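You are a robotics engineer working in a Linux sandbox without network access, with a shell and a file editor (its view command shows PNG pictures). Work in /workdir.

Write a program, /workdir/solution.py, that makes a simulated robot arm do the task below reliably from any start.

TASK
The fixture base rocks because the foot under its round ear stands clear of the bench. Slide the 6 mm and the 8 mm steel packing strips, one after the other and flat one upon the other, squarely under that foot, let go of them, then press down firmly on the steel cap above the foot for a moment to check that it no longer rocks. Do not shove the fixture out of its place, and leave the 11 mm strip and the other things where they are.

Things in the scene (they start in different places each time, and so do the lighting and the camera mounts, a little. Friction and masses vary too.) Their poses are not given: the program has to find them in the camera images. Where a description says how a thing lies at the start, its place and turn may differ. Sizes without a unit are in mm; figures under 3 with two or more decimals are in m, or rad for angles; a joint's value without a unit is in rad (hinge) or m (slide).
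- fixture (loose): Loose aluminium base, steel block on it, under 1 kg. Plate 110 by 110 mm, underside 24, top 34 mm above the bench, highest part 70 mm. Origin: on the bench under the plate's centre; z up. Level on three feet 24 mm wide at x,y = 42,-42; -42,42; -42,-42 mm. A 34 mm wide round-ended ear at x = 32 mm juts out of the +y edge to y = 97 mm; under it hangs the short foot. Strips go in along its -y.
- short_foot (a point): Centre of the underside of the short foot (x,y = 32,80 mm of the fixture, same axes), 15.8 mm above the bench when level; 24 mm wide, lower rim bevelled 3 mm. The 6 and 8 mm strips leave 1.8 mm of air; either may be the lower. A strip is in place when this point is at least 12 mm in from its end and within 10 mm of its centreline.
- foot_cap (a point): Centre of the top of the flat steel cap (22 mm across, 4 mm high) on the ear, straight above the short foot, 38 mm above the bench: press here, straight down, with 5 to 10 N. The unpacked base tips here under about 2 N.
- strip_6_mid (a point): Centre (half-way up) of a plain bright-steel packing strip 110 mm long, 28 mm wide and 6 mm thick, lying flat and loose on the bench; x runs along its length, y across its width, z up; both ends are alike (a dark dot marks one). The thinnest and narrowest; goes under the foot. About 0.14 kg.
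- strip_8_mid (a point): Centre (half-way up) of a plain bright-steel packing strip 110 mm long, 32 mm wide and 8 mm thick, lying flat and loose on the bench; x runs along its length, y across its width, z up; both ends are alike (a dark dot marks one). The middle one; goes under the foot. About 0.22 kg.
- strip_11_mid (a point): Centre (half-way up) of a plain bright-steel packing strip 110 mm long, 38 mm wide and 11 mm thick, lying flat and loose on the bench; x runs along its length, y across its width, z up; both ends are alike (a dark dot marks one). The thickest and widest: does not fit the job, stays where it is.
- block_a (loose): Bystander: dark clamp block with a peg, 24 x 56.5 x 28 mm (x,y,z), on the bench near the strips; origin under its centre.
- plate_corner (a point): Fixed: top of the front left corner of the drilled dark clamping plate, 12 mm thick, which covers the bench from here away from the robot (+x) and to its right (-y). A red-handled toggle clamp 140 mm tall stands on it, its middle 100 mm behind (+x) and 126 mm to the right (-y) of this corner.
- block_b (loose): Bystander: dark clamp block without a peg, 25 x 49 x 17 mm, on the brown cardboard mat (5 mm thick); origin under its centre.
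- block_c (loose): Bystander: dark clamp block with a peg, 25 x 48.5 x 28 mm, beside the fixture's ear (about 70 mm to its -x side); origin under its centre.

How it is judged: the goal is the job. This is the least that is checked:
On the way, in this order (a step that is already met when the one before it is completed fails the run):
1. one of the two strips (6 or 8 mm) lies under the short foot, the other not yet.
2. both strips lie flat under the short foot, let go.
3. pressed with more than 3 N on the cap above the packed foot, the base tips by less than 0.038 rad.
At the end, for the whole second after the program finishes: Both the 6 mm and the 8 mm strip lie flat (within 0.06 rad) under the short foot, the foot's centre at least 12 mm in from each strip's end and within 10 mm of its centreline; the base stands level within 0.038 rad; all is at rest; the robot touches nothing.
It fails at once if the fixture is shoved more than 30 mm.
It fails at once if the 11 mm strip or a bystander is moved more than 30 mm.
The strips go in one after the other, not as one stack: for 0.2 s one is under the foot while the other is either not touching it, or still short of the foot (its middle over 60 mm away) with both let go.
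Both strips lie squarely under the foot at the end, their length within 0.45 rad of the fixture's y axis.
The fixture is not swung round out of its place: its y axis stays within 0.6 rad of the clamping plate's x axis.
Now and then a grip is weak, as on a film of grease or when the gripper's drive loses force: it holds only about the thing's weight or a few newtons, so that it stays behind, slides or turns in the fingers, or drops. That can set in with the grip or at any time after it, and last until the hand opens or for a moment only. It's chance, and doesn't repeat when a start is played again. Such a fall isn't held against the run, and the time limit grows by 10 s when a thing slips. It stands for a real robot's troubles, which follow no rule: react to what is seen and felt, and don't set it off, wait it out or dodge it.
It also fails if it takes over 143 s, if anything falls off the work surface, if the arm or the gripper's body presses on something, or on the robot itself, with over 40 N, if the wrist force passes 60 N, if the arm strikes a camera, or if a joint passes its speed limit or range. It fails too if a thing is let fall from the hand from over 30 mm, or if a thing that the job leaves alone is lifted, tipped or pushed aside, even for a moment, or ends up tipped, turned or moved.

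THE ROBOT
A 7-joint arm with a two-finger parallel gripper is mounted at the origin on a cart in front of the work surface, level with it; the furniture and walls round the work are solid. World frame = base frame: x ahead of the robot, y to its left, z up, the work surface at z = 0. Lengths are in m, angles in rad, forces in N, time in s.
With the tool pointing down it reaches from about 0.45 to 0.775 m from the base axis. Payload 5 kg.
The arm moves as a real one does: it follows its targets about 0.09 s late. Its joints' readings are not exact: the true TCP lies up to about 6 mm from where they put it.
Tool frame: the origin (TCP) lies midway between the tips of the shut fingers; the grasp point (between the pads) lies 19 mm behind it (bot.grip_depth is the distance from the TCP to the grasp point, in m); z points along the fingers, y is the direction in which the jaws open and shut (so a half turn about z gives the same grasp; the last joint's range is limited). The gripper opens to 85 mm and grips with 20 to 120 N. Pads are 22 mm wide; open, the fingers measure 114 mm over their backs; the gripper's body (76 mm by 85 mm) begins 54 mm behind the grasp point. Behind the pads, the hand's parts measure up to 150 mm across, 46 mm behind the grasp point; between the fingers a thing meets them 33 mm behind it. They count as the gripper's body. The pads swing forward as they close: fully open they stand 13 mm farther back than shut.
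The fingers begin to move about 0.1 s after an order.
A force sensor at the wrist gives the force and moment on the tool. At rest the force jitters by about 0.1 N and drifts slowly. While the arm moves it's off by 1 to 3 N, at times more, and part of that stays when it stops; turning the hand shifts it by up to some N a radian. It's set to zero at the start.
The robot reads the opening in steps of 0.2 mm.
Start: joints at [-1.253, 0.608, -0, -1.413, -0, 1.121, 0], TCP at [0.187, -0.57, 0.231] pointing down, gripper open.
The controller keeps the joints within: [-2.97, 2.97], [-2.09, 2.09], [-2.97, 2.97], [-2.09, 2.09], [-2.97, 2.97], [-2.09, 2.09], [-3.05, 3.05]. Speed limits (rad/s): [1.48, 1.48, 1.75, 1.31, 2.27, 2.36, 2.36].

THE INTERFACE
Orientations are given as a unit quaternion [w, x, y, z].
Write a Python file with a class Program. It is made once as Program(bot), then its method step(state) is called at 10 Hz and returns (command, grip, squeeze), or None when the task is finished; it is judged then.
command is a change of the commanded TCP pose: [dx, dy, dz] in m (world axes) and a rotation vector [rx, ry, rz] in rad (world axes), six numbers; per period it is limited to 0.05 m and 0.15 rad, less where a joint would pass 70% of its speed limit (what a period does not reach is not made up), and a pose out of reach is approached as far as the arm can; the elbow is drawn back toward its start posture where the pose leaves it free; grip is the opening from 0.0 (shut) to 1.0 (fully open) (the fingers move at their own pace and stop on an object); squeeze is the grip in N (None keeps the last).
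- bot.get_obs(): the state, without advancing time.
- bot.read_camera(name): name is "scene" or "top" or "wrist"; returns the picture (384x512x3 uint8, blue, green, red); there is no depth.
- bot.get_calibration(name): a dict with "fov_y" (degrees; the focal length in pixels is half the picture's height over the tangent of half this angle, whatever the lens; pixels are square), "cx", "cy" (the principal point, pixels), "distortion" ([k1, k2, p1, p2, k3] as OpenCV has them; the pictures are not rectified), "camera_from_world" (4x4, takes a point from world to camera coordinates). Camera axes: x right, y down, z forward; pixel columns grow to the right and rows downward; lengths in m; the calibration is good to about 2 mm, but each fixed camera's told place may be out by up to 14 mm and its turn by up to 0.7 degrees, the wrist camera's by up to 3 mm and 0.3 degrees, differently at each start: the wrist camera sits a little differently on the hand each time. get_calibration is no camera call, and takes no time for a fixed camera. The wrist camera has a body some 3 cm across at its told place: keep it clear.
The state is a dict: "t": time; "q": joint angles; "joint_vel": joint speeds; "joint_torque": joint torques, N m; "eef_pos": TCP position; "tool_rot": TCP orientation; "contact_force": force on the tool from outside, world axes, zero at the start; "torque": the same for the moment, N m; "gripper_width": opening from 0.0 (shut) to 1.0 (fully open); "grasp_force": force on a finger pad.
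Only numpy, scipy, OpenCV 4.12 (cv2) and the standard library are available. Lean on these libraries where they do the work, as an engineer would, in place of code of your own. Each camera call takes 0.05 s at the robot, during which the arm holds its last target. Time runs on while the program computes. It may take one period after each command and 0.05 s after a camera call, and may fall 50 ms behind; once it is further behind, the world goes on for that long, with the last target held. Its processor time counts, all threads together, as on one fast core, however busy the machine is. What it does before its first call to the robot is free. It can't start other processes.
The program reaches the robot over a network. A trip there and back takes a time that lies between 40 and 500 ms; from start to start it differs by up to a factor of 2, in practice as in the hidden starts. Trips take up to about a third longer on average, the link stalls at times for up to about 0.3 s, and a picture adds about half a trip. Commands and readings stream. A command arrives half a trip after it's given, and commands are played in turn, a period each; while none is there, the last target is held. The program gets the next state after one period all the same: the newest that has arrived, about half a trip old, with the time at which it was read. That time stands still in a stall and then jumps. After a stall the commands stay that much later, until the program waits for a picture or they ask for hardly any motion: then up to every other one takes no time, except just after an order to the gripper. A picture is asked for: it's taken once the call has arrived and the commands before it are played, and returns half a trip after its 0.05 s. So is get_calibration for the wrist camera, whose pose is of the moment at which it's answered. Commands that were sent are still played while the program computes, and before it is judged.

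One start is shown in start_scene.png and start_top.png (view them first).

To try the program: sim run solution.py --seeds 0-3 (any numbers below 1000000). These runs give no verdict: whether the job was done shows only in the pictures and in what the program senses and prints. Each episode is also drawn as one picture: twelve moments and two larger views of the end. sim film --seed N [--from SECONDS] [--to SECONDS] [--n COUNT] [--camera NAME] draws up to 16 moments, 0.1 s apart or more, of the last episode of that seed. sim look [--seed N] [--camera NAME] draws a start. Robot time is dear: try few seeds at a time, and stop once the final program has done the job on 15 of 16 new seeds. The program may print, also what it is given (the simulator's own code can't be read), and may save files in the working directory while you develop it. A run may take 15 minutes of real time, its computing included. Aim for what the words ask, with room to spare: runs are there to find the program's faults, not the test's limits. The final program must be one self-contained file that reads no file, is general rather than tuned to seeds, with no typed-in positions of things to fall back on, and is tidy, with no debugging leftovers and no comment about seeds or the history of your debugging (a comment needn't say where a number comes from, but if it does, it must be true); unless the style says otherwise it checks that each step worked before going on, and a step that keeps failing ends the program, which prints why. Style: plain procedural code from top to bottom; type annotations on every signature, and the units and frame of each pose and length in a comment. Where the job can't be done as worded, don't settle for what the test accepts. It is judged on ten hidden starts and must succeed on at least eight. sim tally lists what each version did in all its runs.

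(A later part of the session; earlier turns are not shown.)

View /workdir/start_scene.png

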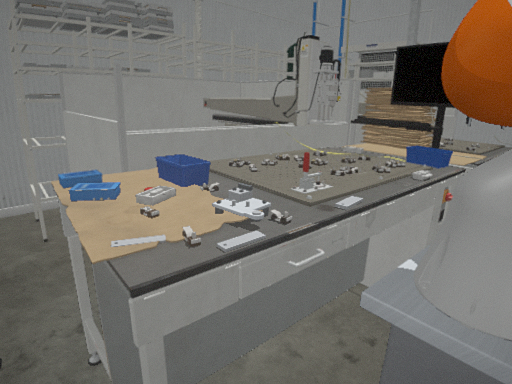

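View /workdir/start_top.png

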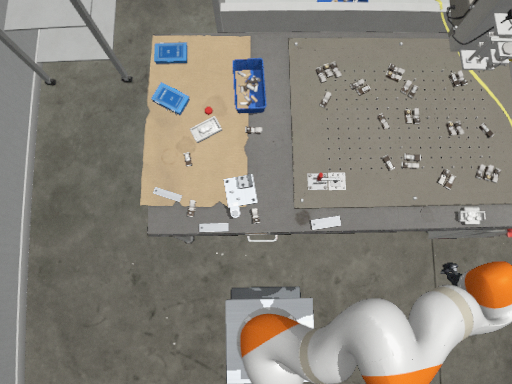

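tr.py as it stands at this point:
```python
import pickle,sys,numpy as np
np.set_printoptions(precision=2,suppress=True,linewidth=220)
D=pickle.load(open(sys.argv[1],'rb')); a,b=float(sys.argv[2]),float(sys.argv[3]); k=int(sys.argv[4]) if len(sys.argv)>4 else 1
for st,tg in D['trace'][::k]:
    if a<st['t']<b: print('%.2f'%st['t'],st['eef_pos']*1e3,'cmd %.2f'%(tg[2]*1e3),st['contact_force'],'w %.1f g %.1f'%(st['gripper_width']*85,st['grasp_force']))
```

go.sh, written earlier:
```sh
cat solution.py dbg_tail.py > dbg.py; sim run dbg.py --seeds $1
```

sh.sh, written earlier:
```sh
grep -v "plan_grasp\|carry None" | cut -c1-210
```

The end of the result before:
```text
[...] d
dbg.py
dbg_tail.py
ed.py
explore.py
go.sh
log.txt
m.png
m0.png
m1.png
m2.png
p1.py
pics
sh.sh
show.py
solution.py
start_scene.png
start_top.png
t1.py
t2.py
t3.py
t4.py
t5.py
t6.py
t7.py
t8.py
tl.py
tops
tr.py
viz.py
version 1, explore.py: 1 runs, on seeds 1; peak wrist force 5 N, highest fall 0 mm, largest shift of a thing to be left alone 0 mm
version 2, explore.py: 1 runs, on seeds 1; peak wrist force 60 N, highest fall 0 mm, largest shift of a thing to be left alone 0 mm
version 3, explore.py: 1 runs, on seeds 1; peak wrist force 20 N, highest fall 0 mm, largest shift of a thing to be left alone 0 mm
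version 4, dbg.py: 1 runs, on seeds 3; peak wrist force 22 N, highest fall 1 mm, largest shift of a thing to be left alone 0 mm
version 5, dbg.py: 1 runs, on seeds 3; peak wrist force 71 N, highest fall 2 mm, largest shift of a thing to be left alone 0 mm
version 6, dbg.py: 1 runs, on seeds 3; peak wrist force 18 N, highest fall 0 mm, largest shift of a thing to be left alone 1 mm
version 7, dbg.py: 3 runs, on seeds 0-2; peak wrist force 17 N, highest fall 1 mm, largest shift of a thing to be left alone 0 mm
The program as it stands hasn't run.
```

```bash
cd /workdir && cat -n solution.py | sed -n '278,299p;755,1130p'
```

```bash
cd /workdir && bash go.sh 0-1 | tee log.txt | bash sh.sh
```

```text
   278	def map_layers(view: View) -> tuple[Array, Array, Array, Array]:
   279	    """Masks, on the map of the bench, of bright metal, cardboard, the blocks' dark brown, and red."""
   280	    colour = rectify(view, view.colour, pose_at(*MAP_CORNER, MIDDLE[1]), MAP_SIZE, MAP_CELL)
   281	    blue, green, red = cv2.split(colour)
   282	    tint = red - blue
   283	    warm = tint > 0.65 * np.percentile(tint, 88)
   284	    cardboard = thick_parts(warm, 9)
   285	    bench = grow(cardboard, 30) & ~warm
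   286	    bench_level, bench_tint = np.percentile(blue[bench], 60), np.median(tint[bench])
   287	    gain = (np.median(blue[cardboard]) - bench_level) / (np.median(tint[cardboard]) - bench_tint)
   288	    grey = np.clip(blue - gain * np.maximum(tint - bench_tint, 0), 0, 255).astype(np.uint8)  # mat like bench
   289	    nearby = cv2.medianBlur(grey, 61)
   290	    in_shadow = (grey > 1.5 * nearby) & (nearby < 0.7 * bench_level)
   291	    metal = ((grey > 1.25 * bench_level) | in_shadow) & ~warm
   292	    mat = warm & (red > 0.8 * np.median(red[cardboard]))
   293	    brown = thick_parts((tint > bench_tint + 12) & (grey < 0.85 * bench_level) & ~mat, 2)
   294	    return metal, mat, brown, red > 1.8 * green + 20
   295	
   296	
   297	def box_round(blob: Array, top: float) -> Box:
   298	    """The smallest box, with a little to spare, round a blob of the map; its x axis is the longer one."""
   299	    centre, (length, width), degrees = cv2.minAreaRect(cv2.findNonZero(blob.astype(np.uint8)))
   755	def safe_height(boxes: list[Box], body: Array, path: Array) -> float:
   756	    """Height (m above the bench) at which the fingertips, and a body (points in m) with them, pass over the boxes."""
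   757	    height = 0.0
   758	    for box in boxes:
   759	        distance = gap_to(box, np.zeros((1, 2)), path)
   760	        if distance < 0.13 and gap_to(box, body, path) < 0.005:
   761	            height = max(height, box.top + 0.012)
   762	        elif distance < 0.13:  # the knuckles and the camera reach farther out, but higher up
   763	            height = max(height, box.top - (0.040 if distance < 0.085 else 0.090))
   764	    return height
   765	
   766	
   767	def straight_path(start: Array, goal: Array) -> Array:
   768	    """Flat poses evenly spread between two world poses."""
   769	    change = flat(goal) - flat(start)
   770	    return flat(start) + np.outer(np.linspace(0, 1, 40), [change[0], change[1], wrap(change[2])])
   771	
   772	
   773	def way_out(scene: Scene, strip: Strip, stretch: float) -> Array:
   774	    """World pose, a short level slide away, from which a held strip can be lifted clear of the fixture.
   775	
   776	    The strip may reach up to `stretch` m farther either way than it is thought to.
   777	    """
   778	    body = strip_points(strip.width)
   779	    boxes = near(loose_boxes(scene, strip, scene.lower), strip.pose, 0.18)
   780	    overhead = fixture_boxes(scene.fixture)[2 if stretch else 0:]
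   781	    for distance, direction in product(np.arange(0.0, 0.1, 0.006), np.arange(8) * np.pi / 4):
   782	        pose = strip.pose @ pose_at(distance * np.cos(direction), distance * np.sin(direction))
   783	        if min(gap_to(box, body * [1 + 2 * stretch / STRIP_LENGTH, 1], flat(pose)) for box in overhead) > 0.0045:
   784	            hand = np.vstack([body, finger_points(0.0, strip.width, 0.0, BLOCK_TOP)])
   785	            if distance == 0 or all(gap_to(box, hand, straight_path(strip.pose, pose)[5:]) > 0.002 for box in boxes):
   786	                return pose
   787	    raise Failure("there is no room to draw the strip away from the fixture")
   788	
   789	
   790	# ---------------------------------------------------------------- moving
   791	
   792	def tool_pose(state: dict[str, Any]) -> Array:
   793	    """The tool frame in the world, as read."""
   794	    pose = pose_at(*state["eef_pos"])
   795	    pose[:3, :3] = Rotation.from_quat(state["tool_rot"], scalar_first=True).as_matrix()
   796	    return pose
   797	
   798	
   799	def read_opening(arm: Arm) -> float:
   800	    """The gap (m) between the pads, as read."""
   801	    return arm.state["gripper_width"] * MAX_OPENING
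   802	
   803	
   804	def difference(start: Array, goal: Array) -> Array:
   805	    """The shift (m) and rotation vector (rad), in world axes, from one world pose to another."""
   806	    turn = Rotation.from_matrix(goal[:3, :3] @ start[:3, :3].T).as_rotvec()
   807	    return np.concatenate([goal[:3, 3] - start[:3, 3], turn])
   808	
   809	
   810	def raised(pose: Array, height: float) -> Array:
   811	    """A world pose moved up by so many m."""
   812	    return pose_at(z=height) @ pose
   813	
   814	
   815	def send(arm: Arm, change: Array) -> Steps:
   816	    """Command one period's change of the tool's pose (m, rad; world axes), and notice if the strip is lost."""
   817	    arm.target = arm.target.copy()
   818	    arm.target[:3, 3] += change[:3]
   819	    arm.target[:3, :3] = Rotation.from_rotvec(change[3:]).as_matrix() @ arm.target[:3, :3]
   820	    yield change.tolist(), arm.opening / MAX_OPENING, arm.squeeze
   821	    if read_opening(arm) < arm.held_width - 0.004:
   822	        arm.held_width = 0.0
   823	        raise Setback("the strip dropped from the fingers")
   824	
   825	
   826	def hold(arm: Arm, periods: int = 1) -> Steps:
   827	    """Keep still."""
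   828	    for _ in range(periods):
   829	        yield from send(arm, np.zeros(6))
   830	
   831	
   832	def glide(arm: Arm, goal: Array, speed: float = 0.22) -> Steps:
   833	    """Send a smooth, straight move of the tool to a world pose, at a mean speed in m/s."""
   834	    change = difference(arm.target, goal)
   835	    distance, angle = np.linalg.norm(change[:3]), np.linalg.norm(change[3:])
   836	    periods = int(np.ceil(max(distance / speed, angle / 0.9, np.sqrt(4 * distance), np.sqrt(angle)) / PERIOD - 1e-3))
   837	    for share in np.diff(0.5 - 0.5 * np.cos(np.linspace(0, np.pi, periods + 1))):
   838	        yield from send(arm, change * share)
   839	
   840	
   841	def move(arm: Arm, goal: Array, speed: float = 0.22) -> Steps:
   842	    """Move the tool to a world pose and wait until it is read there, making up for any motion that was cut."""
   843	    for _ in range(3):
   844	        yield from glide(arm, goal, speed)
   845	        before = arm.state
   846	        while arm.state["t"] < before["t"] + 1.0:  # until it has stood still for a second
   847	            yield from hold(arm)
   848	            error = np.abs(difference(tool_pose(arm.state), goal))
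   849	            if error[:2].max() < 0.0005 and error[2] < 0.00008 and error[3:].max() < 0.002:
   850	                return
   851	            if np.abs(difference(tool_pose(before), tool_pose(arm.state))).max() > 0.0003:
   852	                before = arm.state
   853	        arm.target = tool_pose(arm.state)
   854	    if error[:3].max() > 0.002:
   855	        raise Failure("the arm cannot reach the pose it needs")
   856	
   857	
   858	def travel(arm: Arm, scene: Scene, goal: Array) -> Steps:
   859	    """Take the empty hand to a world pose, over whatever lies between."""
   860	    boxes = loose_boxes(scene) + fixture_boxes(scene.fixture)
   861	    height = safe_height(boxes, grid((-0.02, 0.02), (-0.06, 0.06)), straight_path(arm.target, goal))
   862	    height += bench_height(scene, goal)[0]
   863	    if arm.target[2, 3] < height - 0.003:
   864	        yield from glide(arm, raised(arm.target, height - arm.target[2, 3]))
   865	    if goal[2, 3] < height - 0.003:
   866	        yield from glide(arm, raised(goal, height - goal[2, 3]))
   867	    yield from move(arm, goal)
   868	
   869	
   870	def force_at_rest(arm: Arm) -> Generator[Order, None, Array]:
   871	    """The wrist force (N, world axes) over a few periods of keeping still."""
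   872	    readings = [arm.state["contact_force"]]
   873	    for _ in range(2):
   874	        yield from hold(arm)
   875	        readings.append(arm.state["contact_force"])
   876	    return np.mean(readings, 0)
   877	
   878	
   879	def feel_down(arm: Arm, lowest: float, rest: float, lead: float = 0.0005, force: float = 1.5,
   880	              drift: tuple[float, float] = (0.0, 0.0)) -> Generator[Order, None, Optional[float]]:
   881	    """Lower the TCP until the upward force is `force` N above `rest`; the world z (m) there, or None at `lowest`.
   882	
   883	    The arm is stiff and its readings are late, so the command is never more than `lead` m below the last height
   884	    that was read free of contact. That bounds the force at about lead * STIFFNESS, however slow the link is.
   885	    `drift` is the world x, y travel per unit of descent.
   886	    """
   887	    deadline = arm.state["t"] + 3.0 + (arm.target[2, 3] - lowest) / lead
   888	    while arm.state["contact_force"][2] - rest < force:
   889	        height = arm.state["eef_pos"][2]
   890	        if height < lowest + 0.00015 or arm.state["t"] > deadline:
   891	            return None
   892	        drop = np.clip(max(height - lead, lowest) - arm.target[2, 3], -0.4 * lead, 0.0)
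   893	        yield from send(arm, drop * np.array([-drift[0], -drift[1], 1, 0, 0, 0]))
   894	    return arm.state["eef_pos"][2]
   895	
   896	
   897	def set_opening(arm: Arm, opening: float) -> Steps:
   898	    """Open or shut the empty fingers to a gap (m), and wait for them."""
   899	    arm.held_width, arm.opening = 0.0, opening
   900	    for _ in range(25):
   901	        yield from hold(arm)
   902	        if abs(read_opening(arm) - opening) < 0.001:
   903	            return
   904	    raise Failure("the fingers do not reach the opening asked of them")
   905	
   906	
   907	def close_fingers(arm: Arm, width: float) -> Generator[Order, None, float]:
   908	    """Close gently on something about `width` m wide; returns the gap (m) at which the fingers stop."""
   909	    arm.squeeze = SQUEEZE
   910	    while arm.opening > 0:
   911	        arm.opening = arm.opening - 0.007 if arm.opening > width - 0.004 else 0.0
   912	        yield from hold(arm)
   913	    start = arm.state["t"]
   914	    while arm.state["grasp_force"] < 0.8 * SQUEEZE and arm.state["t"] < start + 1.3:
   915	        yield from hold(arm)
   916	    yield from hold(arm, 2)
   917	    return read_opening(arm)
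   918	
   919	
   920	def let_go(arm: Arm, strip: Strip) -> Steps:
   921	    """Open the fingers just clear of the strip, draw them straight up, and open them wide."""
   922	    yield from set_opening(arm, max(strip.width + RELEASE_GAP, read_opening(arm) + 0.003 * (arm.opening == 0)))
   923	    yield from glide(arm, raised(arm.target, 0.050))
   924	    arm.opening = MAX_OPENING
   925	
   926	
   927	# ---------------------------------------------------------------- looking
   928	
   929	def wrist_view(arm: Arm) -> View:
   930	    """A wrist picture; the arm must be at rest."""
   931	    return make_view(arm.bot.read_camera("wrist"), arm.lens, tool_pose(arm.state) @ arm.mount)
   932	
   933	
   934	def calibrate_wrist(arm: Arm) -> None:
   935	    """Learn where the wrist camera sits on the hand, correcting its told place by how it sees the open fingers."""
   936	    arm.lens = arm.bot.get_calibration("wrist")
   937	    tool = tool_pose(arm.state)
   938	    arm.mount = np.linalg.inv(np.asarray(arm.lens["camera_from_world"]) @ tool)
   939	    error, agreeing = mount_error(wrist_view(arm), tool, read_opening(arm))
   940	    if agreeing > 0.08 and np.abs(error).max() < 0.0045:
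   941	        arm.mount[:3, 3] -= error
   942	
   943	
   944	def view_pose(scene: Scene, spot: Array, ahead: float, height: float) -> Array:
   945	    """World tool pose, `height` m above the bench, with the camera about `ahead` m along a world pose's x axis."""
   946	    pose = at_height(scene, spot @ pose_at(ahead - CAMERA_AHEAD), height) @ pose_at(roll=np.pi)
   947	    pose[:2, 3] *= max(1.0, MIN_WRIST_REACH / np.hypot(*pose[:2, 3]))
   948	    return pose
   949	
   950	
   951	def look_at_fixture(arm: Arm, scene: Scene, reaches: tuple[int, ...]) -> Generator[Order, None, View]:
   952	    """Measure the fixture from above its ear, searching so many pixels round where it is thought to be."""
   953	    yield from travel(arm, scene, view_pose(scene, foot_pose(scene.fixture), 0.045, 0.110))
   954	    view = wrist_view(arm)
   955	    fixture, agreeing = fit_fixture(view, scene.fixture, reaches)
   956	    if agreeing < 0.15:
   957	        raise Failure("the fixture's outline cannot be made out in the wrist picture")
   958	    scene.fixture = fixture
   959	    return view
   960	
   961	
   962	def survey(arm: Arm) -> Generator[Order, None, Scene]:
   963	    """Read the layout from the top camera, then shift it onto the fixture as the wrist camera finds it."""
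   964	    calibration = arm.bot.get_calibration("top")
   965	    camera = np.linalg.inv(np.asarray(calibration["camera_from_world"]))
   966	    scene = read_layout(make_view(arm.bot.read_camera("top"), calibration, camera))
   967	    rough = scene.fixture
   968	    yield from look_at_fixture(arm, scene, (55, 30, 12, 5, 2))
   969	    shift = scene.fixture[:2, 3] - rough[:2, 3]
   970	    for item in [*scene.things, *scene.strips]:
   971	        item.pose[:2, 3] += shift
   972	    for strip in scene.strips:
   973	        if strip.fragment is not None:
   974	            strip.fragment += shift
   975	    scene.map_origin += shift
   976	    scene.front += shift[0]
   977	    return scene
   978	
   979	
   980	def map_in_view(scene: Scene, view: View, mask: Array) -> Array:
   981	    """A mask of the top camera's map, as a layer of a wrist view."""
   982	    plane = pose_at(*scene.map_origin, scene.fixture[2, 3] + MIDDLE[1])
   983	    return cv2.warpPerspective(mask.astype(np.float32), homography(view, plane, MAP_CELL), view.colour.shape[1::-1])
   984	
   985	
   986	def blocked_by(arm: Arm, scene: Scene, view: View, strip: Strip) -> Array:
   987	    """The layer that is 0 where a view shows the hand or the fixture, or a wider strip that lies under this one."""
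   988	    solids = hand_solids(tool_pose(arm.state), read_opening(arm)) + fixture_solids(scene.fixture)
   989	    if scene.lower not in (None, strip) and scene.lower.width > strip.width and not arm.held_width:
   990	        under = rectangle(STRIP_LENGTH / 2 + 0.002, scene.lower.width / 2 + 0.001, scene.lower.thickness)
   991	        solids.append(transform(scene.lower.pose, under))
   992	    return open_view(view, solids)
   993	
   994	
   995	def adopt(scene: Scene, strip: Strip, guesses: Array, score: float) -> None:
   996	    """Take the mean of a search's guesses (world x, y in m, yaw in rad) as the pose of a strip at rest."""
   997	    x, y, yaw = guesses.mean(0)
   998	    strip.pose, strip.guesses, strip.plain = pose_at(x, y, yaw=yaw), guesses, score > 35
   999	    strip.pose = at_height(scene, strip.pose, scene.lower.thickness if rests_on_lower(scene, strip) else 0.0)
  1000	
  1001	
  1002	def relocate(arm: Arm, scene: Scene, view: View, strip: Strip, spread: tuple[float, float]) -> None:
  1003	    """Update the pose of a strip that was let go, expected within `spread` (m, rad); if hidden, it stays as thought."""
  1004	    adopt(scene, strip, flat(strip.pose)[None], 0.0)
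  1005	    others = [box for box in near(loose_boxes(scene, strip, scene.lower), strip.pose, 0.10) if box.top <= BLOCK_TOP]
  1006	    solids = [transform(at_height(scene, box.pose, 0.0), corners((-x - 0.002, -y - 0.002, 0), (x + 0.002, y + 0.002, box.top)))
  1007	              for box in others for x, y in [box.half] if x < STRIP_LENGTH]
  1008	    clear = blocked_by(arm, scene, view, strip) * open_view(view, solids) * (1 - map_in_view(scene, view, scene.mat_edge))
  1009	    guesses, score = search_strip(view, clear, np.ones_like(clear), strip.pose, np.array([strip.width, strip.thickness]),
  1010	                                  (0.055, min(0.015 + 4 * spread[0], 0.055), min(0.3 + 3 * spread[1], 0.8)), spread)
  1011	    if score < -25:
  1012	        raise Failure("the strip is not where it left the hand")
  1013	    adopt(scene, strip, guesses, score)
  1014	
  1015	
  1016	def first_look(arm: Arm, scene: Scene, strip: Strip, heading: float) -> Steps:
  1017	    """Measure an untouched strip's pose and width from close above, the hand heading about so (rad, world)."""
  1018	    around, window, spread = strip.pose, (0.014, 0.014, 0.15), (0.02, 0.3)
  1019	    if strip.fragment is not None:  # it may lie in any way that covers the fragment, probably much as the others do
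  1020	        yaw = np.mean([yaw_of(other.pose) % np.pi for other in scene.strips if other.fragment is None] + [np.pi / 2])
  1021	        around, window, spread = pose_at(*strip.fragment, yaw=yaw), (0.060, 0.024, 0.85), (0.1, 0.4)
  1022	    around = at_height(scene, around @ pose_at(yaw=np.pi * (np.cos(yaw_of(around) - heading) < 0)), 0.0)
  1023	    arm.opening = MAX_OPENING
  1024	    yield from travel(arm, scene, view_pose(scene, around, 0.035, LOOK_HEIGHT))
  1025	    view = wrist_view(arm)
  1026	
  1027	    # Steel in the arm's shadow is as grey as the lit bench, so only edges near the top camera's metal count.
  1028	    may_be_steel = map_in_view(scene, view, grow(scene.metal, 5))
  1029	    clear = blocked_by(arm, scene, view, strip)
  1030	    results = [search_strip(view, clear, may_be_steel, around, size, window, spread) for size in SIZES]
  1031	    strip.likeness = strip.likeness + 0.5 * np.array([score for _, score in results])
  1032	    name_strips(scene.strips)
  1033	    guesses, score = results[int(np.argmax(SIZES[:, 0] == strip.width))]
  1034	    if score < -5:
  1035	        raise Failure("a strip seen from the top camera cannot be made out in the wrist picture")
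  1036	    adopt(scene, strip, guesses, score)
  1037	    if strip.fragment is None:  # the top camera's error differs a little from place to place
  1038	        for box in near(scene.things, strip.pose, 0.06):
  1039	            if box.top == BLOCK_TOP and inside(box, strip.pose) > inside(box, scene.fixture):
  1040	                box.pose[:2, 3] += strip.pose[:2, 3] - around[:2, 3]
  1041	
  1042	
  1043	def find_again(arm: Arm, scene: Scene, strip: Strip, spread: tuple[float, float]) -> Steps:
  1044	    """Open the hand and find the strip again within `spread` (m, rad) of where it was last thought to be."""
  1045	    yield from let_go(arm, strip)
  1046	    yield from travel(arm, scene, view_pose(scene, strip.pose, 0.035, 0.110))
  1047	    relocate(arm, scene, wrist_view(arm), strip, spread)
  1048	
  1049	
  1050	def look_in_hand(arm: Arm, scene: Scene, strip: Strip, in_hand: Array, window: float) -> Optional[Array]:
  1051	    """How the held strip differs from the pose `in_hand` (tool frame): along it and up (m), and nose down (rad).
  1052	
  1053	    It is looked for up to `window` m along its length. None means that it is far askew, or gone.
  1054	    """
  1055	    view, size = wrist_view(arm), np.array([strip.width, strip.thickness])
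  1056	    expected = tool_pose(arm.state) @ in_hand
  1057	    clear = blocked_by(arm, scene, view, strip)
  1058	    guesses, _ = search_strip(view, clear, np.ones_like(clear), expected, size, (window, 0.001, 0.0), (0.02, 0.1))
  1059	    found = pose_at(*guesses[0, :2], expected[2, 3], guesses[0, 2])
  1060	    pose, agreeing = fit_strip(view, clear, found, size, np.array([0.003, 0.001, 0.003, 0.01, 0.05]), (7, 4, 2))
  1061	    change = np.linalg.inv(expected) @ pose
  1062	    return np.array([change[0, 3], change[2, 3], -change[2, 0]]) if agreeing > 0.06 else None
  1063	
  1064	
  1065	def is_in_place(scene: Scene, strip: Strip) -> bool:
  1066	    """Whether a strip lies well and squarely under the foot."""
  1067	    turn, depth, side = place_in_lane(scene.fixture, strip.pose)
  1068	    return abs(turn) < 0.36 and 0.017 < depth < STRIP_LENGTH - 0.017 and abs(side) < 0.0065
  1069	
  1070	
  1071	def check_placing(arm: Arm, scene: Scene, strip: Strip) -> Generator[Order, None, bool]:
  1072	    """Look at the fixture and the strip just let go; where the mat hides the strip, it is taken to have stayed."""
  1073	    view = yield from look_at_fixture(arm, scene, (25, 10, 4, 2))
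  1074	    relocate(arm, scene, view, strip, (0.003, 0.04))
  1075	    return is_in_place(scene, strip)
  1076	
  1077	
  1078	# ---------------------------------------------------------------- the job
  1079	
  1080	def hand_for(pose: Array, offset: float, tilt: float, opening: float, clearance: float) -> Array:
  1081	    """World tool pose `offset` m behind a strip's middle, the lowest fingertip corner `clearance` m above its base."""
  1082	    height = clearance + PAD_HALF * np.sin(tilt) - fingers_back(opening) * np.cos(tilt)
  1083	    return pose @ pose_at(-offset, 0.0, height, pitch=tilt, roll=np.pi)
  1084	
  1085	
  1086	def grip_strip(arm: Arm, scene: Scene, strip: Strip, grasp: Grasp) -> Steps:
  1087	    """Lower the open fingers round a strip, find the bench by touch, and close them just above it."""
  1088	    on_top = rests_on_lower(scene, strip)
  1089	    bench, doubt = bench_height(scene, grasp.pose)
  1090	    pose = pose_at(*grasp.pose[:2, 3], bench + (scene.lower.thickness if on_top else 0.0), yaw_of(grasp.pose))
  1091	    touching = hand_for(pose, grasp.offset, grasp.tilt, grasp.opening, 0.0)
  1092	    arm.opening = grasp.opening
  1093	    yield from travel(arm, scene, raised(touching, 0.055))
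  1094	    yield from move(arm, raised(touching, doubt + (strip.thickness if grasp.doubtful else 0.0005)), 0.10)
  1095	    if not on_top:
  1096	        rest = yield from force_at_rest(arm)
  1097	        height = yield from feel_down(arm, touching[2, 3] - doubt - 0.003, rest[2])
  1098	        if height is None:
  1099	            raise Failure("the bench is not where it was seen")
  1100	        if height - touching[2, 3] > doubt + 0.001:
  1101	            yield from glide(arm, raised(arm.target, 0.015))
  1102	            raise Setback("a finger came down on something")
  1103	        pose[2, 3] += height - touching[2, 3]
  1104	        scene.heights.append(np.array([*touching[:2, 3], pose[2, 3]]))
  1105	    strip.pose = pose
  1106	    yield from move(arm, hand_for(pose, grasp.offset, grasp.tilt, strip.width, TIP_CLEARANCE))
  1107	    width = yield from close_fingers(arm, strip.width)
  1108	    kind = int(np.abs(SIZES[:, 0] - 0.0013 - width).argmin())
  1109	    if abs(SIZES[kind, 0] - 0.0013 - width) > 0.0025 or arm.state["grasp_force"] < 0.5 * SQUEEZE:
  1110	        raise Setback(f"the fingers closed to {1000 * width:.0f} mm with {arm.state['grasp_force']:.0f} N")
  1111	    strip.likeness[kind] += 1000.0
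  1112	    name_strips(scene.strips)
  1113	    if strip.width == THICK[0]:
  1114	        raise Setback("that was the 11 mm strip")
  1115	    arm.held_width = width
  1116	
  1117	
  1118	def carry(arm: Arm, scene: Scene, strip: Strip, in_hand: Array, goal: Array, extra: float) -> Steps:
  1119	    """Carry the held strip level to above a world pose, as low as what lies between allows plus `extra` m."""
  1120	    to_tool = np.linalg.inv(in_hand)
  1121	    strip.pose = arm.target @ in_hand
  1122	    start = way_out(scene, strip, 0.0)
  1123	    yield from glide(arm, start @ to_tool, 0.06)
  1124	    body = np.vstack([strip_points(strip.width), finger_points(-to_tool[0, 3], strip.width, 0.0, BLOCK_TOP)])
  1125	    boxes = loose_boxes(scene, strip) + fixture_boxes(scene.fixture)
  1126	    height = max(safe_height(boxes, body, straight_path(start, goal)), 0.014) + extra
  1127	    yield from glide(arm, at_height(scene, start, height) @ to_tool, 0.12)
  1128	    yield from glide(arm, at_height(scene, goal, height) @ to_tool, 0.16)
  1129	
  1130
```

```text
seed 0: ran (83.96 s, 1.07 s of it while the program computed)
  peaks (forces smoothed over 0.04 s; joint_speed as a share of its limit): {'wrist_N': 17.99, 'joint_speed': 0.61}
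  printed:
    d/r_17992194914_3474.pkl
    [0.0] mount_error [-0.0018  0.001   0.0006] | 0.14800
    [8.2] fit_fixture [0.5497 0.1141 0.003 ] yaw 2.079 pitch -0.000 | 0.29600
    [10.8] search_strip n=2 [0.4732 0.2974 1.5108] sd [0.     0.0005 0.    ] | 252.20837
    [10.8] search_strip n=3 [0.4753 0.2983 1.5108] sd [0.0019 0.0001 0.0118] | 69.65167
    [10.8] search_strip n=3 [0.4782 0.2971 1.4858] sd [0.0001 0.0008 0.    ] | 104.99691
    [14.2-17.5] feel_down 0.00215
    [18.4-19.4] close_fingers 0.02653
    [20.5] search_strip n=2 [0.4733 0.2989 1.5108] sd [0.     0.0005 0.    ] | 134.46645
    [20.5] look_in_hand [0.001  0.0004 0.0011]
    [23.9] search_strip n=1 [0.4026 0.0555 0.6591] sd [0. 0. 0.] | 116.74709
    [23.9] look_in_hand [ 0.      0.0005 -0.0036]
    [26.4-32.5] feel_down 0.00420
    [23.9-32.5] feel_entry_height 0.00277
       Entry(cost=np.float64(0.6876645291484913), approach=np.float64(0.15000000000000002), skew=np.float64(0.0), side=0.0, depth=np.float64(0.02623933480850222), tilt=np.float64(0.08)) h 0.003968803982756303
    [36.3] slid; force range [1.277  1.2925 1.2314]
    [38.6] fit_fixture [0.5496 0.1144 0.0027] yaw 2.078 pitch -0.000 | 0.27000
    [38.6] search_strip n=2 [0.4378 0.0895 0.5085] sd [0.0004 0.0002 0.    ] | 124.41956
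       lane [0.0016 0.0256 0.0005] w 0.028 heights [[0.473, 0.2939, 0.0035], [0.4026, 0.0554, 0.0028]]
    [37.5-38.6] check_placing True
    [42.0] search_strip n=4 [ 0.4222 -0.2938  1.5708] sd [0.0017 0.0004 0.0125] | 73.36737
    [42.0] search_strip n=1 [ 0.4242 -0.2948  1.5708] sd [0. 0. 0.] | 264.35402
    [42.0] search_strip n=2 [ 0.4282 -0.2948  1.5708] sd [0.0035 0.     0.    ] | 47.34424
    [45.4-49.8] feel_down 0.00108
    [50.6-51.6] close_fingers 0.03081
    [52.6] search_strip n=1 [ 0.4242 -0.2947  1.5708] sd [0. 0. 0.] | 138.17878
    [52.6] look_in_hand [ 0.0002  0.001  -0.0013]
    [56.5] search_strip n=1 [0.4037 0.0524 0.7079] sd [0. 0. 0.] | 107.82658
    [56.5] look_in_hand [-0.0005  0.0004 -0.0007]
    [59.0-60.6] feel_down 0.00983
    [56.5-60.6] feel_entry_height 0.00874
       Entry(cost=np.float64(0.9038848333949718), approach=np.float64(0.2), skew=np.float64(0.0), side=np.float64(0.0005484932285458044), depth=np.float64(0.025451155118824575), tilt=np.float64(0.08)) h 0.00943
    [65.2] slid; force range [1.1233 1.1842 1.3291]
    [67.6] fit_fixture [0.5496 0.1145 0.0026] yaw 2.077 pitch -0.000 | 0.26300
    [67.6] search_strip n=2 [0.4367 0.0901 0.5069] sd [0.0004 0.0002 0.    ] | 138.84338
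       lane [0.0008 0.0239 0.0014] w 0.032 heights [[0.473, 0.2939, 0.0035], [0.4026, 0.0554, 0.0028], [0.4242, -0.2988, 0.0031]]
    [66.3-67.6] check_placing True
    [70.9-73.5] feel_down 0.04094
    [73.5-76.5] feel_down None
    pressed with 6.1 N: the cap gave 1.6 mm and then stood firm
    [67.6-80.1] press_cap None
    [81.7] fit_fixture [0.5496 0.1144 0.0027] yaw 2.077 pitch -0.000 | 0.26400
    [81.7] search_strip n=3 [0.4367 0.0889 0.4819] sd [0.0002 0.0004 0.0118] | 131.87988
       lane [-0.0077  0.0239  0.0006] w 0.032 heights [[0.473, 0.2939, 0.0035], [0.4026, 0.0554, 0.0028], [0.4242, -0.2988, 0.0031]]
    [80.5-81.7] check_placing True
    done: both strips lie under the foot
seed 1: ran (84.43 s, 1.77 s of it while the program computed)
  peaks (forces smoothed over 0.04 s; joint_speed as a share of its limit): {'wrist_N': 16.85, 'joint_speed': 0.67}
  printed:
    d/r_17992194914_3475.pkl
    [0.0] mount_error [-0.0014 -0.002   0.0011] | 0.14700
    [7.7] fit_fixture [0.5268 0.0337 0.0025] yaw 1.706 pitch -0.000 | 0.29400
    [11.0] search_strip n=10 [ 0.5347  0.18   -1.8158] sd [0.0012 0.0004 0.0236] | 53.14757
    [11.0] search_strip n=10 [ 0.5328  0.1805 -1.8158] sd [0.001  0.0005 0.025 ] | 48.96266
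    [11.0] search_strip n=13 [ 0.5297  0.1803 -1.8158] sd [0.0009 0.0007 0.0231] | 46.89898
    [14.5-16.4] feel_down 0.00176
    [17.2-18.2] close_fingers 0.02673
    [19.2] search_strip n=2 [ 0.5351  0.1804 -1.8183] sd [0.0001 0.0005 0.    ] | 137.85559
    [19.2] look_in_hand [0.0011 0.     0.0174]
    [21.7] search_strip n=1 [ 0.3982  0.1195 -0.9653] sd [0. 0. 0.] | 126.88155
    [21.7] look_in_hand [-0.0009 -0.0002  0.0023]
    [23.9-28.7] feel_down 0.00384
    [21.7-28.7] feel_entry_height 0.00285
       Entry(cost=np.float64(1.2609737162208787), approach=np.float64(-1.1), skew=np.float64(0.0), side=0.0, depth=np.float64(0.027746865292552603), tilt=np.float64(0.04)) h 0.004049213758860054
    [34.2] slid; force range [0.9864 2.0602 1.4847]
    [36.5] fit_fixture [0.5268 0.0337 0.0024] yaw 1.705 pitch -0.000 | 0.27300
    [36.5] search_strip n=1 [0.4152 0.0507 0.1355] sd [0. 0. 0.] | 75.91198
       lane [ 0.0016  0.0267 -0.0002] w 0.028 heights [[0.5361, 0.1843, 0.0036], [0.3987, 0.1187, 0.0028]]
    [35.4-36.5] check_placing True
    [39.9] search_strip n=2 [ 0.4398  0.3269 -1.6308] sd [0.002  0.0001 0.    ] | 77.79329
    [39.9] search_strip n=2 [ 0.4378  0.327  -1.6308] sd [0.     0.0005 0.    ] | 256.96661
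    [39.9] search_strip n=2 [ 0.4408  0.3259 -1.6308] sd [0.0035 0.0002 0.    ] | 65.57456
    [42.8-44.9] feel_down 0.00110
    [45.6-46.5] close_fingers 0.03081
    [47.5] search_strip n=1 [ 0.4378  0.3265 -1.6308] sd [0. 0. 0.] | 168.13362
    [47.5] look_in_hand [0.     0.     0.0104]
    [50.2] search_strip n=1 [ 0.4021  0.1212 -1.0176] sd [0. 0. 0.] | 172.01030
    [50.2] look_in_hand [-0.0001 -0.0003  0.0145]
    [51.7-61.1] feel_down 0.00356
    [50.2-61.1] feel_entry_height 0.00891
       Entry(cost=np.float64(1.5396313205099579), approach=np.float64(-1.1500000000000001), skew=np.float64(0.0), side=np.float64(-0.00016161904246640192), depth=np.float64(0.047657473300964204), tilt=np.float6
    [68.1] slid; force range [1.5544 1.8126 1.3402]
    [70.2] fit_fixture [0.5268 0.0336 0.0023] yaw 1.704 pitch -0.000 | 0.26700
    [70.2] search_strip n=6 [0.436  0.0536 0.134 ] sd [0.001  0.0005 0.0118] | 42.58030
       lane [-0.0073  0.0481 -0.0006] w 0.032 heights [[0.5361, 0.1843, 0.0036], [0.3987, 0.1187, 0.0028], [0.4393, 0.3515, 0.0035], [0.402, 0.121, 0.0029]]
    [69.1-70.2] check_placing True
    [73.0-74.9] feel_down 0.04081
    [74.9-77.2] feel_down None
    pressed with 6.3 N: the cap gave 1.7 mm and then stood firm
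    [70.2-80.9] press_cap None
    [82.3] fit_fixture [0.5267 0.0342 0.0023] yaw 1.704 pitch -0.000 | 0.26800
    [82.3] search_strip n=8 [0.4365 0.0533 0.1256] sd [0.0011 0.0005 0.0125] | 39.11375
       lane [ 0.0048  0.0487 -0.0005] w 0.032 heights [[0.5361, 0.1843, 0.0036], [0.3987, 0.1187, 0.0028], [0.4393, 0.3515, 0.0035], [0.402, 0.121, 0.0029]]
    [81.2-82.3] check_placing True
    done: both strips lie under the foot
seed 0 drawn, picture: /workdir/pics/film_11_0.png
seed 1 drawn, picture: /workdir/pics/film_11_1.png
2 run
```

View /workdir/pics/film_11_1.png

```bash
cd /workdir && python3 tr.py d/r_17992194914_3474.pkl 70 81 2
```

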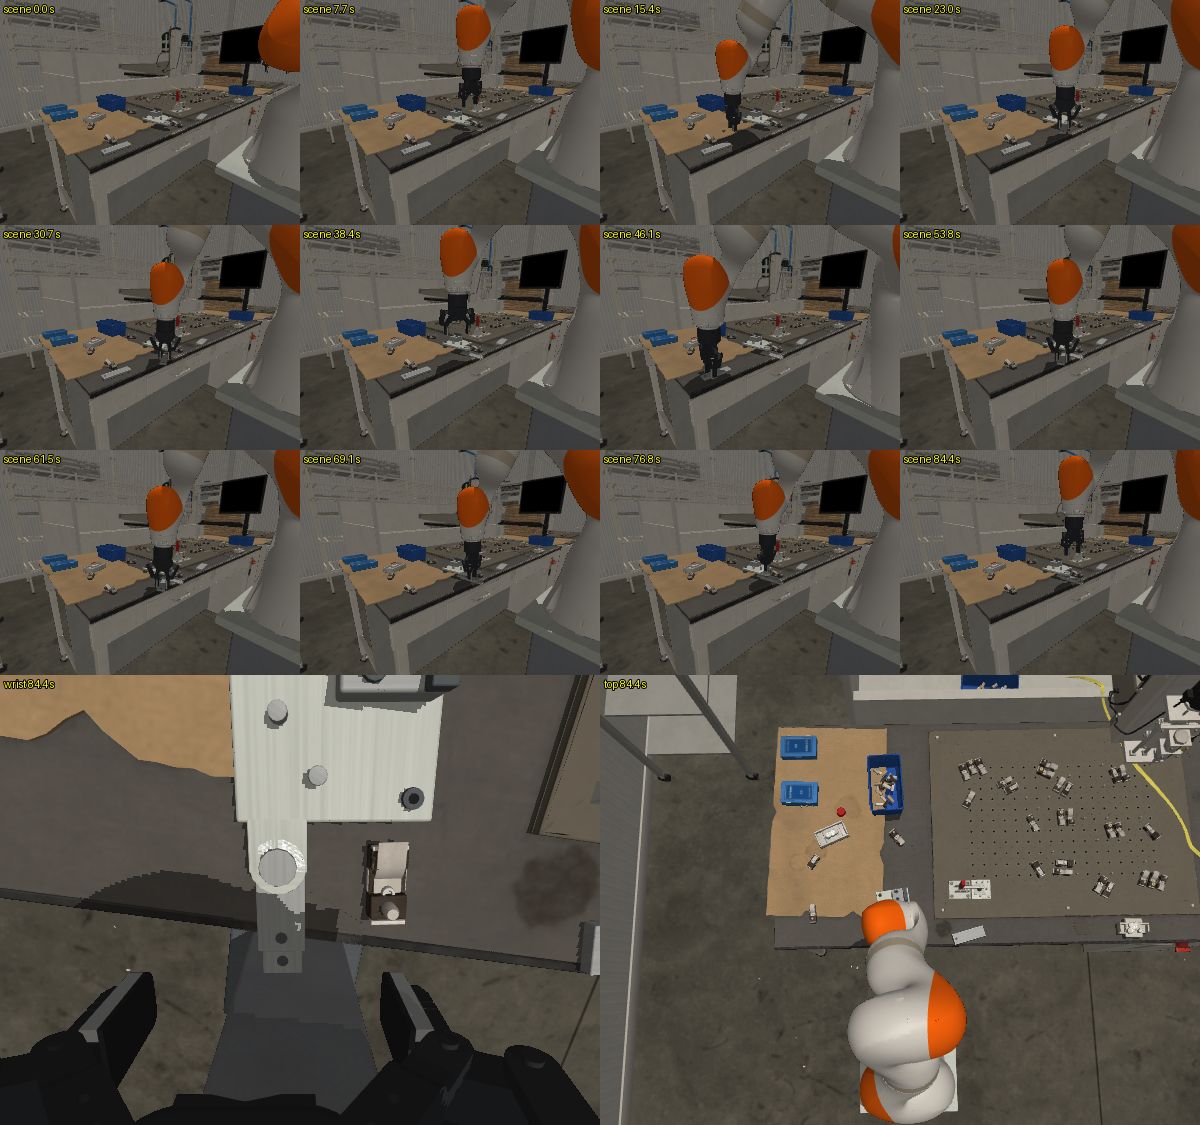

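```text
70.08 [464.17 103.66  60.58] cmd 42.32 [-0.87 -0.44  0.27] w 0.0 g 0.0
70.34 [464.18 103.66  48.95] cmd 42.32 [-1.55 -0.53  0.38] w 0.0 g 0.0
70.49 [464.05 103.63  42.91] cmd 42.32 [-0.93 -0.19 -0.39] w 0.0 g 0.0
70.77 [464.13 103.65  42.32] cmd 42.32 [-1.07 -0.43  0.63] w 0.0 g 0.0
70.93 [464.14 103.65  42.32] cmd 42.00 [-1.07 -0.61  0.08] w 0.0 g 0.0
71.13 [464.14 103.65  42.32] cmd 41.92 [-1.1  -0.51  0.37] w 0.0 g 0.0
71.37 [464.13 103.65  42.31] cmd 41.91 [-1.26 -0.59  0.37] w 0.0 g 0.0
71.57 [464.   103.69  42.06] cmd 41.66 [-0.85 -0.62  0.53] w 0.0 g 0.0
71.74 [463.92 103.71  41.92] cmd 41.52 [-1.19 -0.83  0.08] w 0.0 g 0.0
71.97 [463.92 103.71  41.91] cmd 41.51 [-0.95 -0.61 -0.11] w 0.0 g 0.0
72.13 [463.83 103.74  41.76] cmd 41.36 [-1.11 -0.55 -0.07] w 0.0 g 0.0
72.29 [463.73 103.76  41.59] cmd 41.19 [-1.17 -0.53 -0.26] w 0.0 g 0.0
72.53 [463.7  103.77  41.52] cmd 41.12 [-1.01 -0.7  -0.25] w 0.0 g 0.0
72.78 [463.63 103.8   41.39] cmd 40.99 [-0.84 -0.64  0.13] w 0.0 g 0.0
72.97 [463.53 103.82  41.21] cmd 40.81 [-1.06 -0.81 -0.12] w 0.0 g 0.0
73.16 [463.49 103.82  41.13] cmd 40.73 [-1.04 -0.34  0.21] w 0.0 g 0.0
73.24 [463.47 103.86  41.11] cmd 40.71 [-0.85 -0.4   0.01] w 0.0 g 0.0
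73.49 [463.4  103.84  40.94] cmd 40.54 [-1.18 -1.4   2.23] w 0.0 g 1.1
73.75 [463.35 103.83  40.8 ] cmd 40.40 [-1.14 -1.83  2.69] w 0.0 g 1.3
73.97 [463.32 103.89  40.77] cmd 40.37 [-1.47 -1.32  2.71] w 0.0 g 1.4
74.10 [463.29 103.9   40.7 ] cmd 40.30 [-1.34 -1.24  3.02] w 0.0 g 1.4
74.38 [463.19 103.91  40.49] cmd 40.09 [-1.38 -1.68  2.89] w 0.0 g 1.5
74.44 [463.17 103.93  40.46] cmd 40.06 [-1.33 -1.5   3.12] w 0.0 g 1.5
74.73 [463.15 103.94  40.41] cmd 40.01 [-1.28 -1.19  3.26] w 0.0 g 1.5
74.96 [463.07 103.96  40.25] cmd 39.85 [-1.3  -1.31  2.8 ] w 0.0 g 1.5
75.10 [463.01 103.97  40.15] cmd 39.75 [-1.16 -1.4   2.7 ] w 0.0 g 1.5
75.37 [462.99 103.98  40.1 ] cmd 39.70 [-1.19 -1.27  3.05] w 0.0 g 1.5
75.55 [462.96 103.95  40.03] cmd 39.63 [-1.06 -1.88  2.99] w 0.0 g 1.4
75.78 [462.86 103.99  39.84] cmd 39.44 [-0.81 -2.16  2.67] w 0.0 g 1.4
75.97 [462.83 104.03  39.8 ] cmd 39.40 [-1.07 -1.28  3.13] w 0.0 g 1.5
76.17 [462.8  104.04  39.74] cmd 39.35 [-0.93 -1.5   3.44] w 0.0 g 1.5
76.38 [462.69 104.07  39.54] cmd 39.35 [-1.09 -1.41  3.31] w 0.0 g 1.5
76.58 [462.66 104.03  39.46] cmd 39.35 [-0.83 -2.07  2.94] w 0.0 g 1.4
76.72 [462.64 104.07  39.43] cmd 39.35 [-0.96 -1.82  2.94] w 0.0 g 1.5
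76.97 [462.63 104.08  39.42] cmd 39.35 [-1.   -1.32  3.27] w 0.0 g 1.5
77.12 [462.64 104.04  39.42] cmd 39.35 [-1.01 -1.9   2.94] w 0.0 g 1.5
77.38 [462.64 104.04  39.42] cmd 39.25 [-0.81 -2.01  2.65] w 0.0 g 1.5
77.54 [462.63 104.07  39.42] cmd 39.25 [-1.09 -1.73  3.07] w 0.0 g 1.5
77.71 [462.64 104.07  39.42] cmd 39.25 [-1.12 -1.29  2.66] w 0.0 g 1.5
77.96 [462.63 104.07  39.34] cmd 39.25 [-1.47 -1.65  4.62] w 0.0 g 2.3
78.17 [462.63 104.08  39.34] cmd 39.17 [-1.52 -1.51  4.68] w 0.0 g 2.3
78.36 [462.64 104.04  39.34] cmd 39.17 [-1.31 -2.18  4.82] w 0.0 g 2.3
78.57 [462.63 104.05  39.34] cmd 39.17 [-1.36 -2.19  4.61] w 0.0 g 2.3
78.72 [462.63 104.09  39.32] cmd 39.17 [-1.69 -1.62  5.68] w 0.0 g 2.8
78.88 [462.63 104.06  39.29] cmd 39.17 [-1.85 -1.94  6.51] w 0.0 g 3.3
79.12 [462.63 104.06  39.29] cmd 39.17 [-2.11 -1.65  6.42] w 0.0 g 3.3
79.33 [462.64 104.03  39.29] cmd 39.17 [-2.02 -2.43  6.7 ] w 0.0 g 3.3
79.46 [462.64 104.03  39.29] cmd 39.31 [-1.88 -2.36  6.57] w 0.0 g 3.3
79.78 [462.64 104.03  39.29] cmd 40.22 [-1.66 -2.36  6.55] w 0.0 g 3.3
79.94 [462.64 104.03  39.29] cmd 41.12 [-1.83 -2.28  6.43] w 0.0 g 3.3
80.14 [462.64 104.03  39.3 ] cmd 46.26 [-1.78 -2.37  6.35] w 0.0 g 3.2
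80.32 [462.71 104.    39.57] cmd 61.26 [-1.83 -2.4   3.49] w 0.0 g 1.6
80.58 [463.29 103.87  40.81] cmd 79.06 [-0.34 -1.94  2.24] w 0.0 g 1.1
80.75 [463.27 103.84  45.74] cmd 107.85 [-1.17 -0.67 -1.59] w 0.0 g 0.0
80.93 [463.44 103.89  57.94] cmd 112.77 [-1.26 -1.12 -0.34] w 0.0 g 0.0
```

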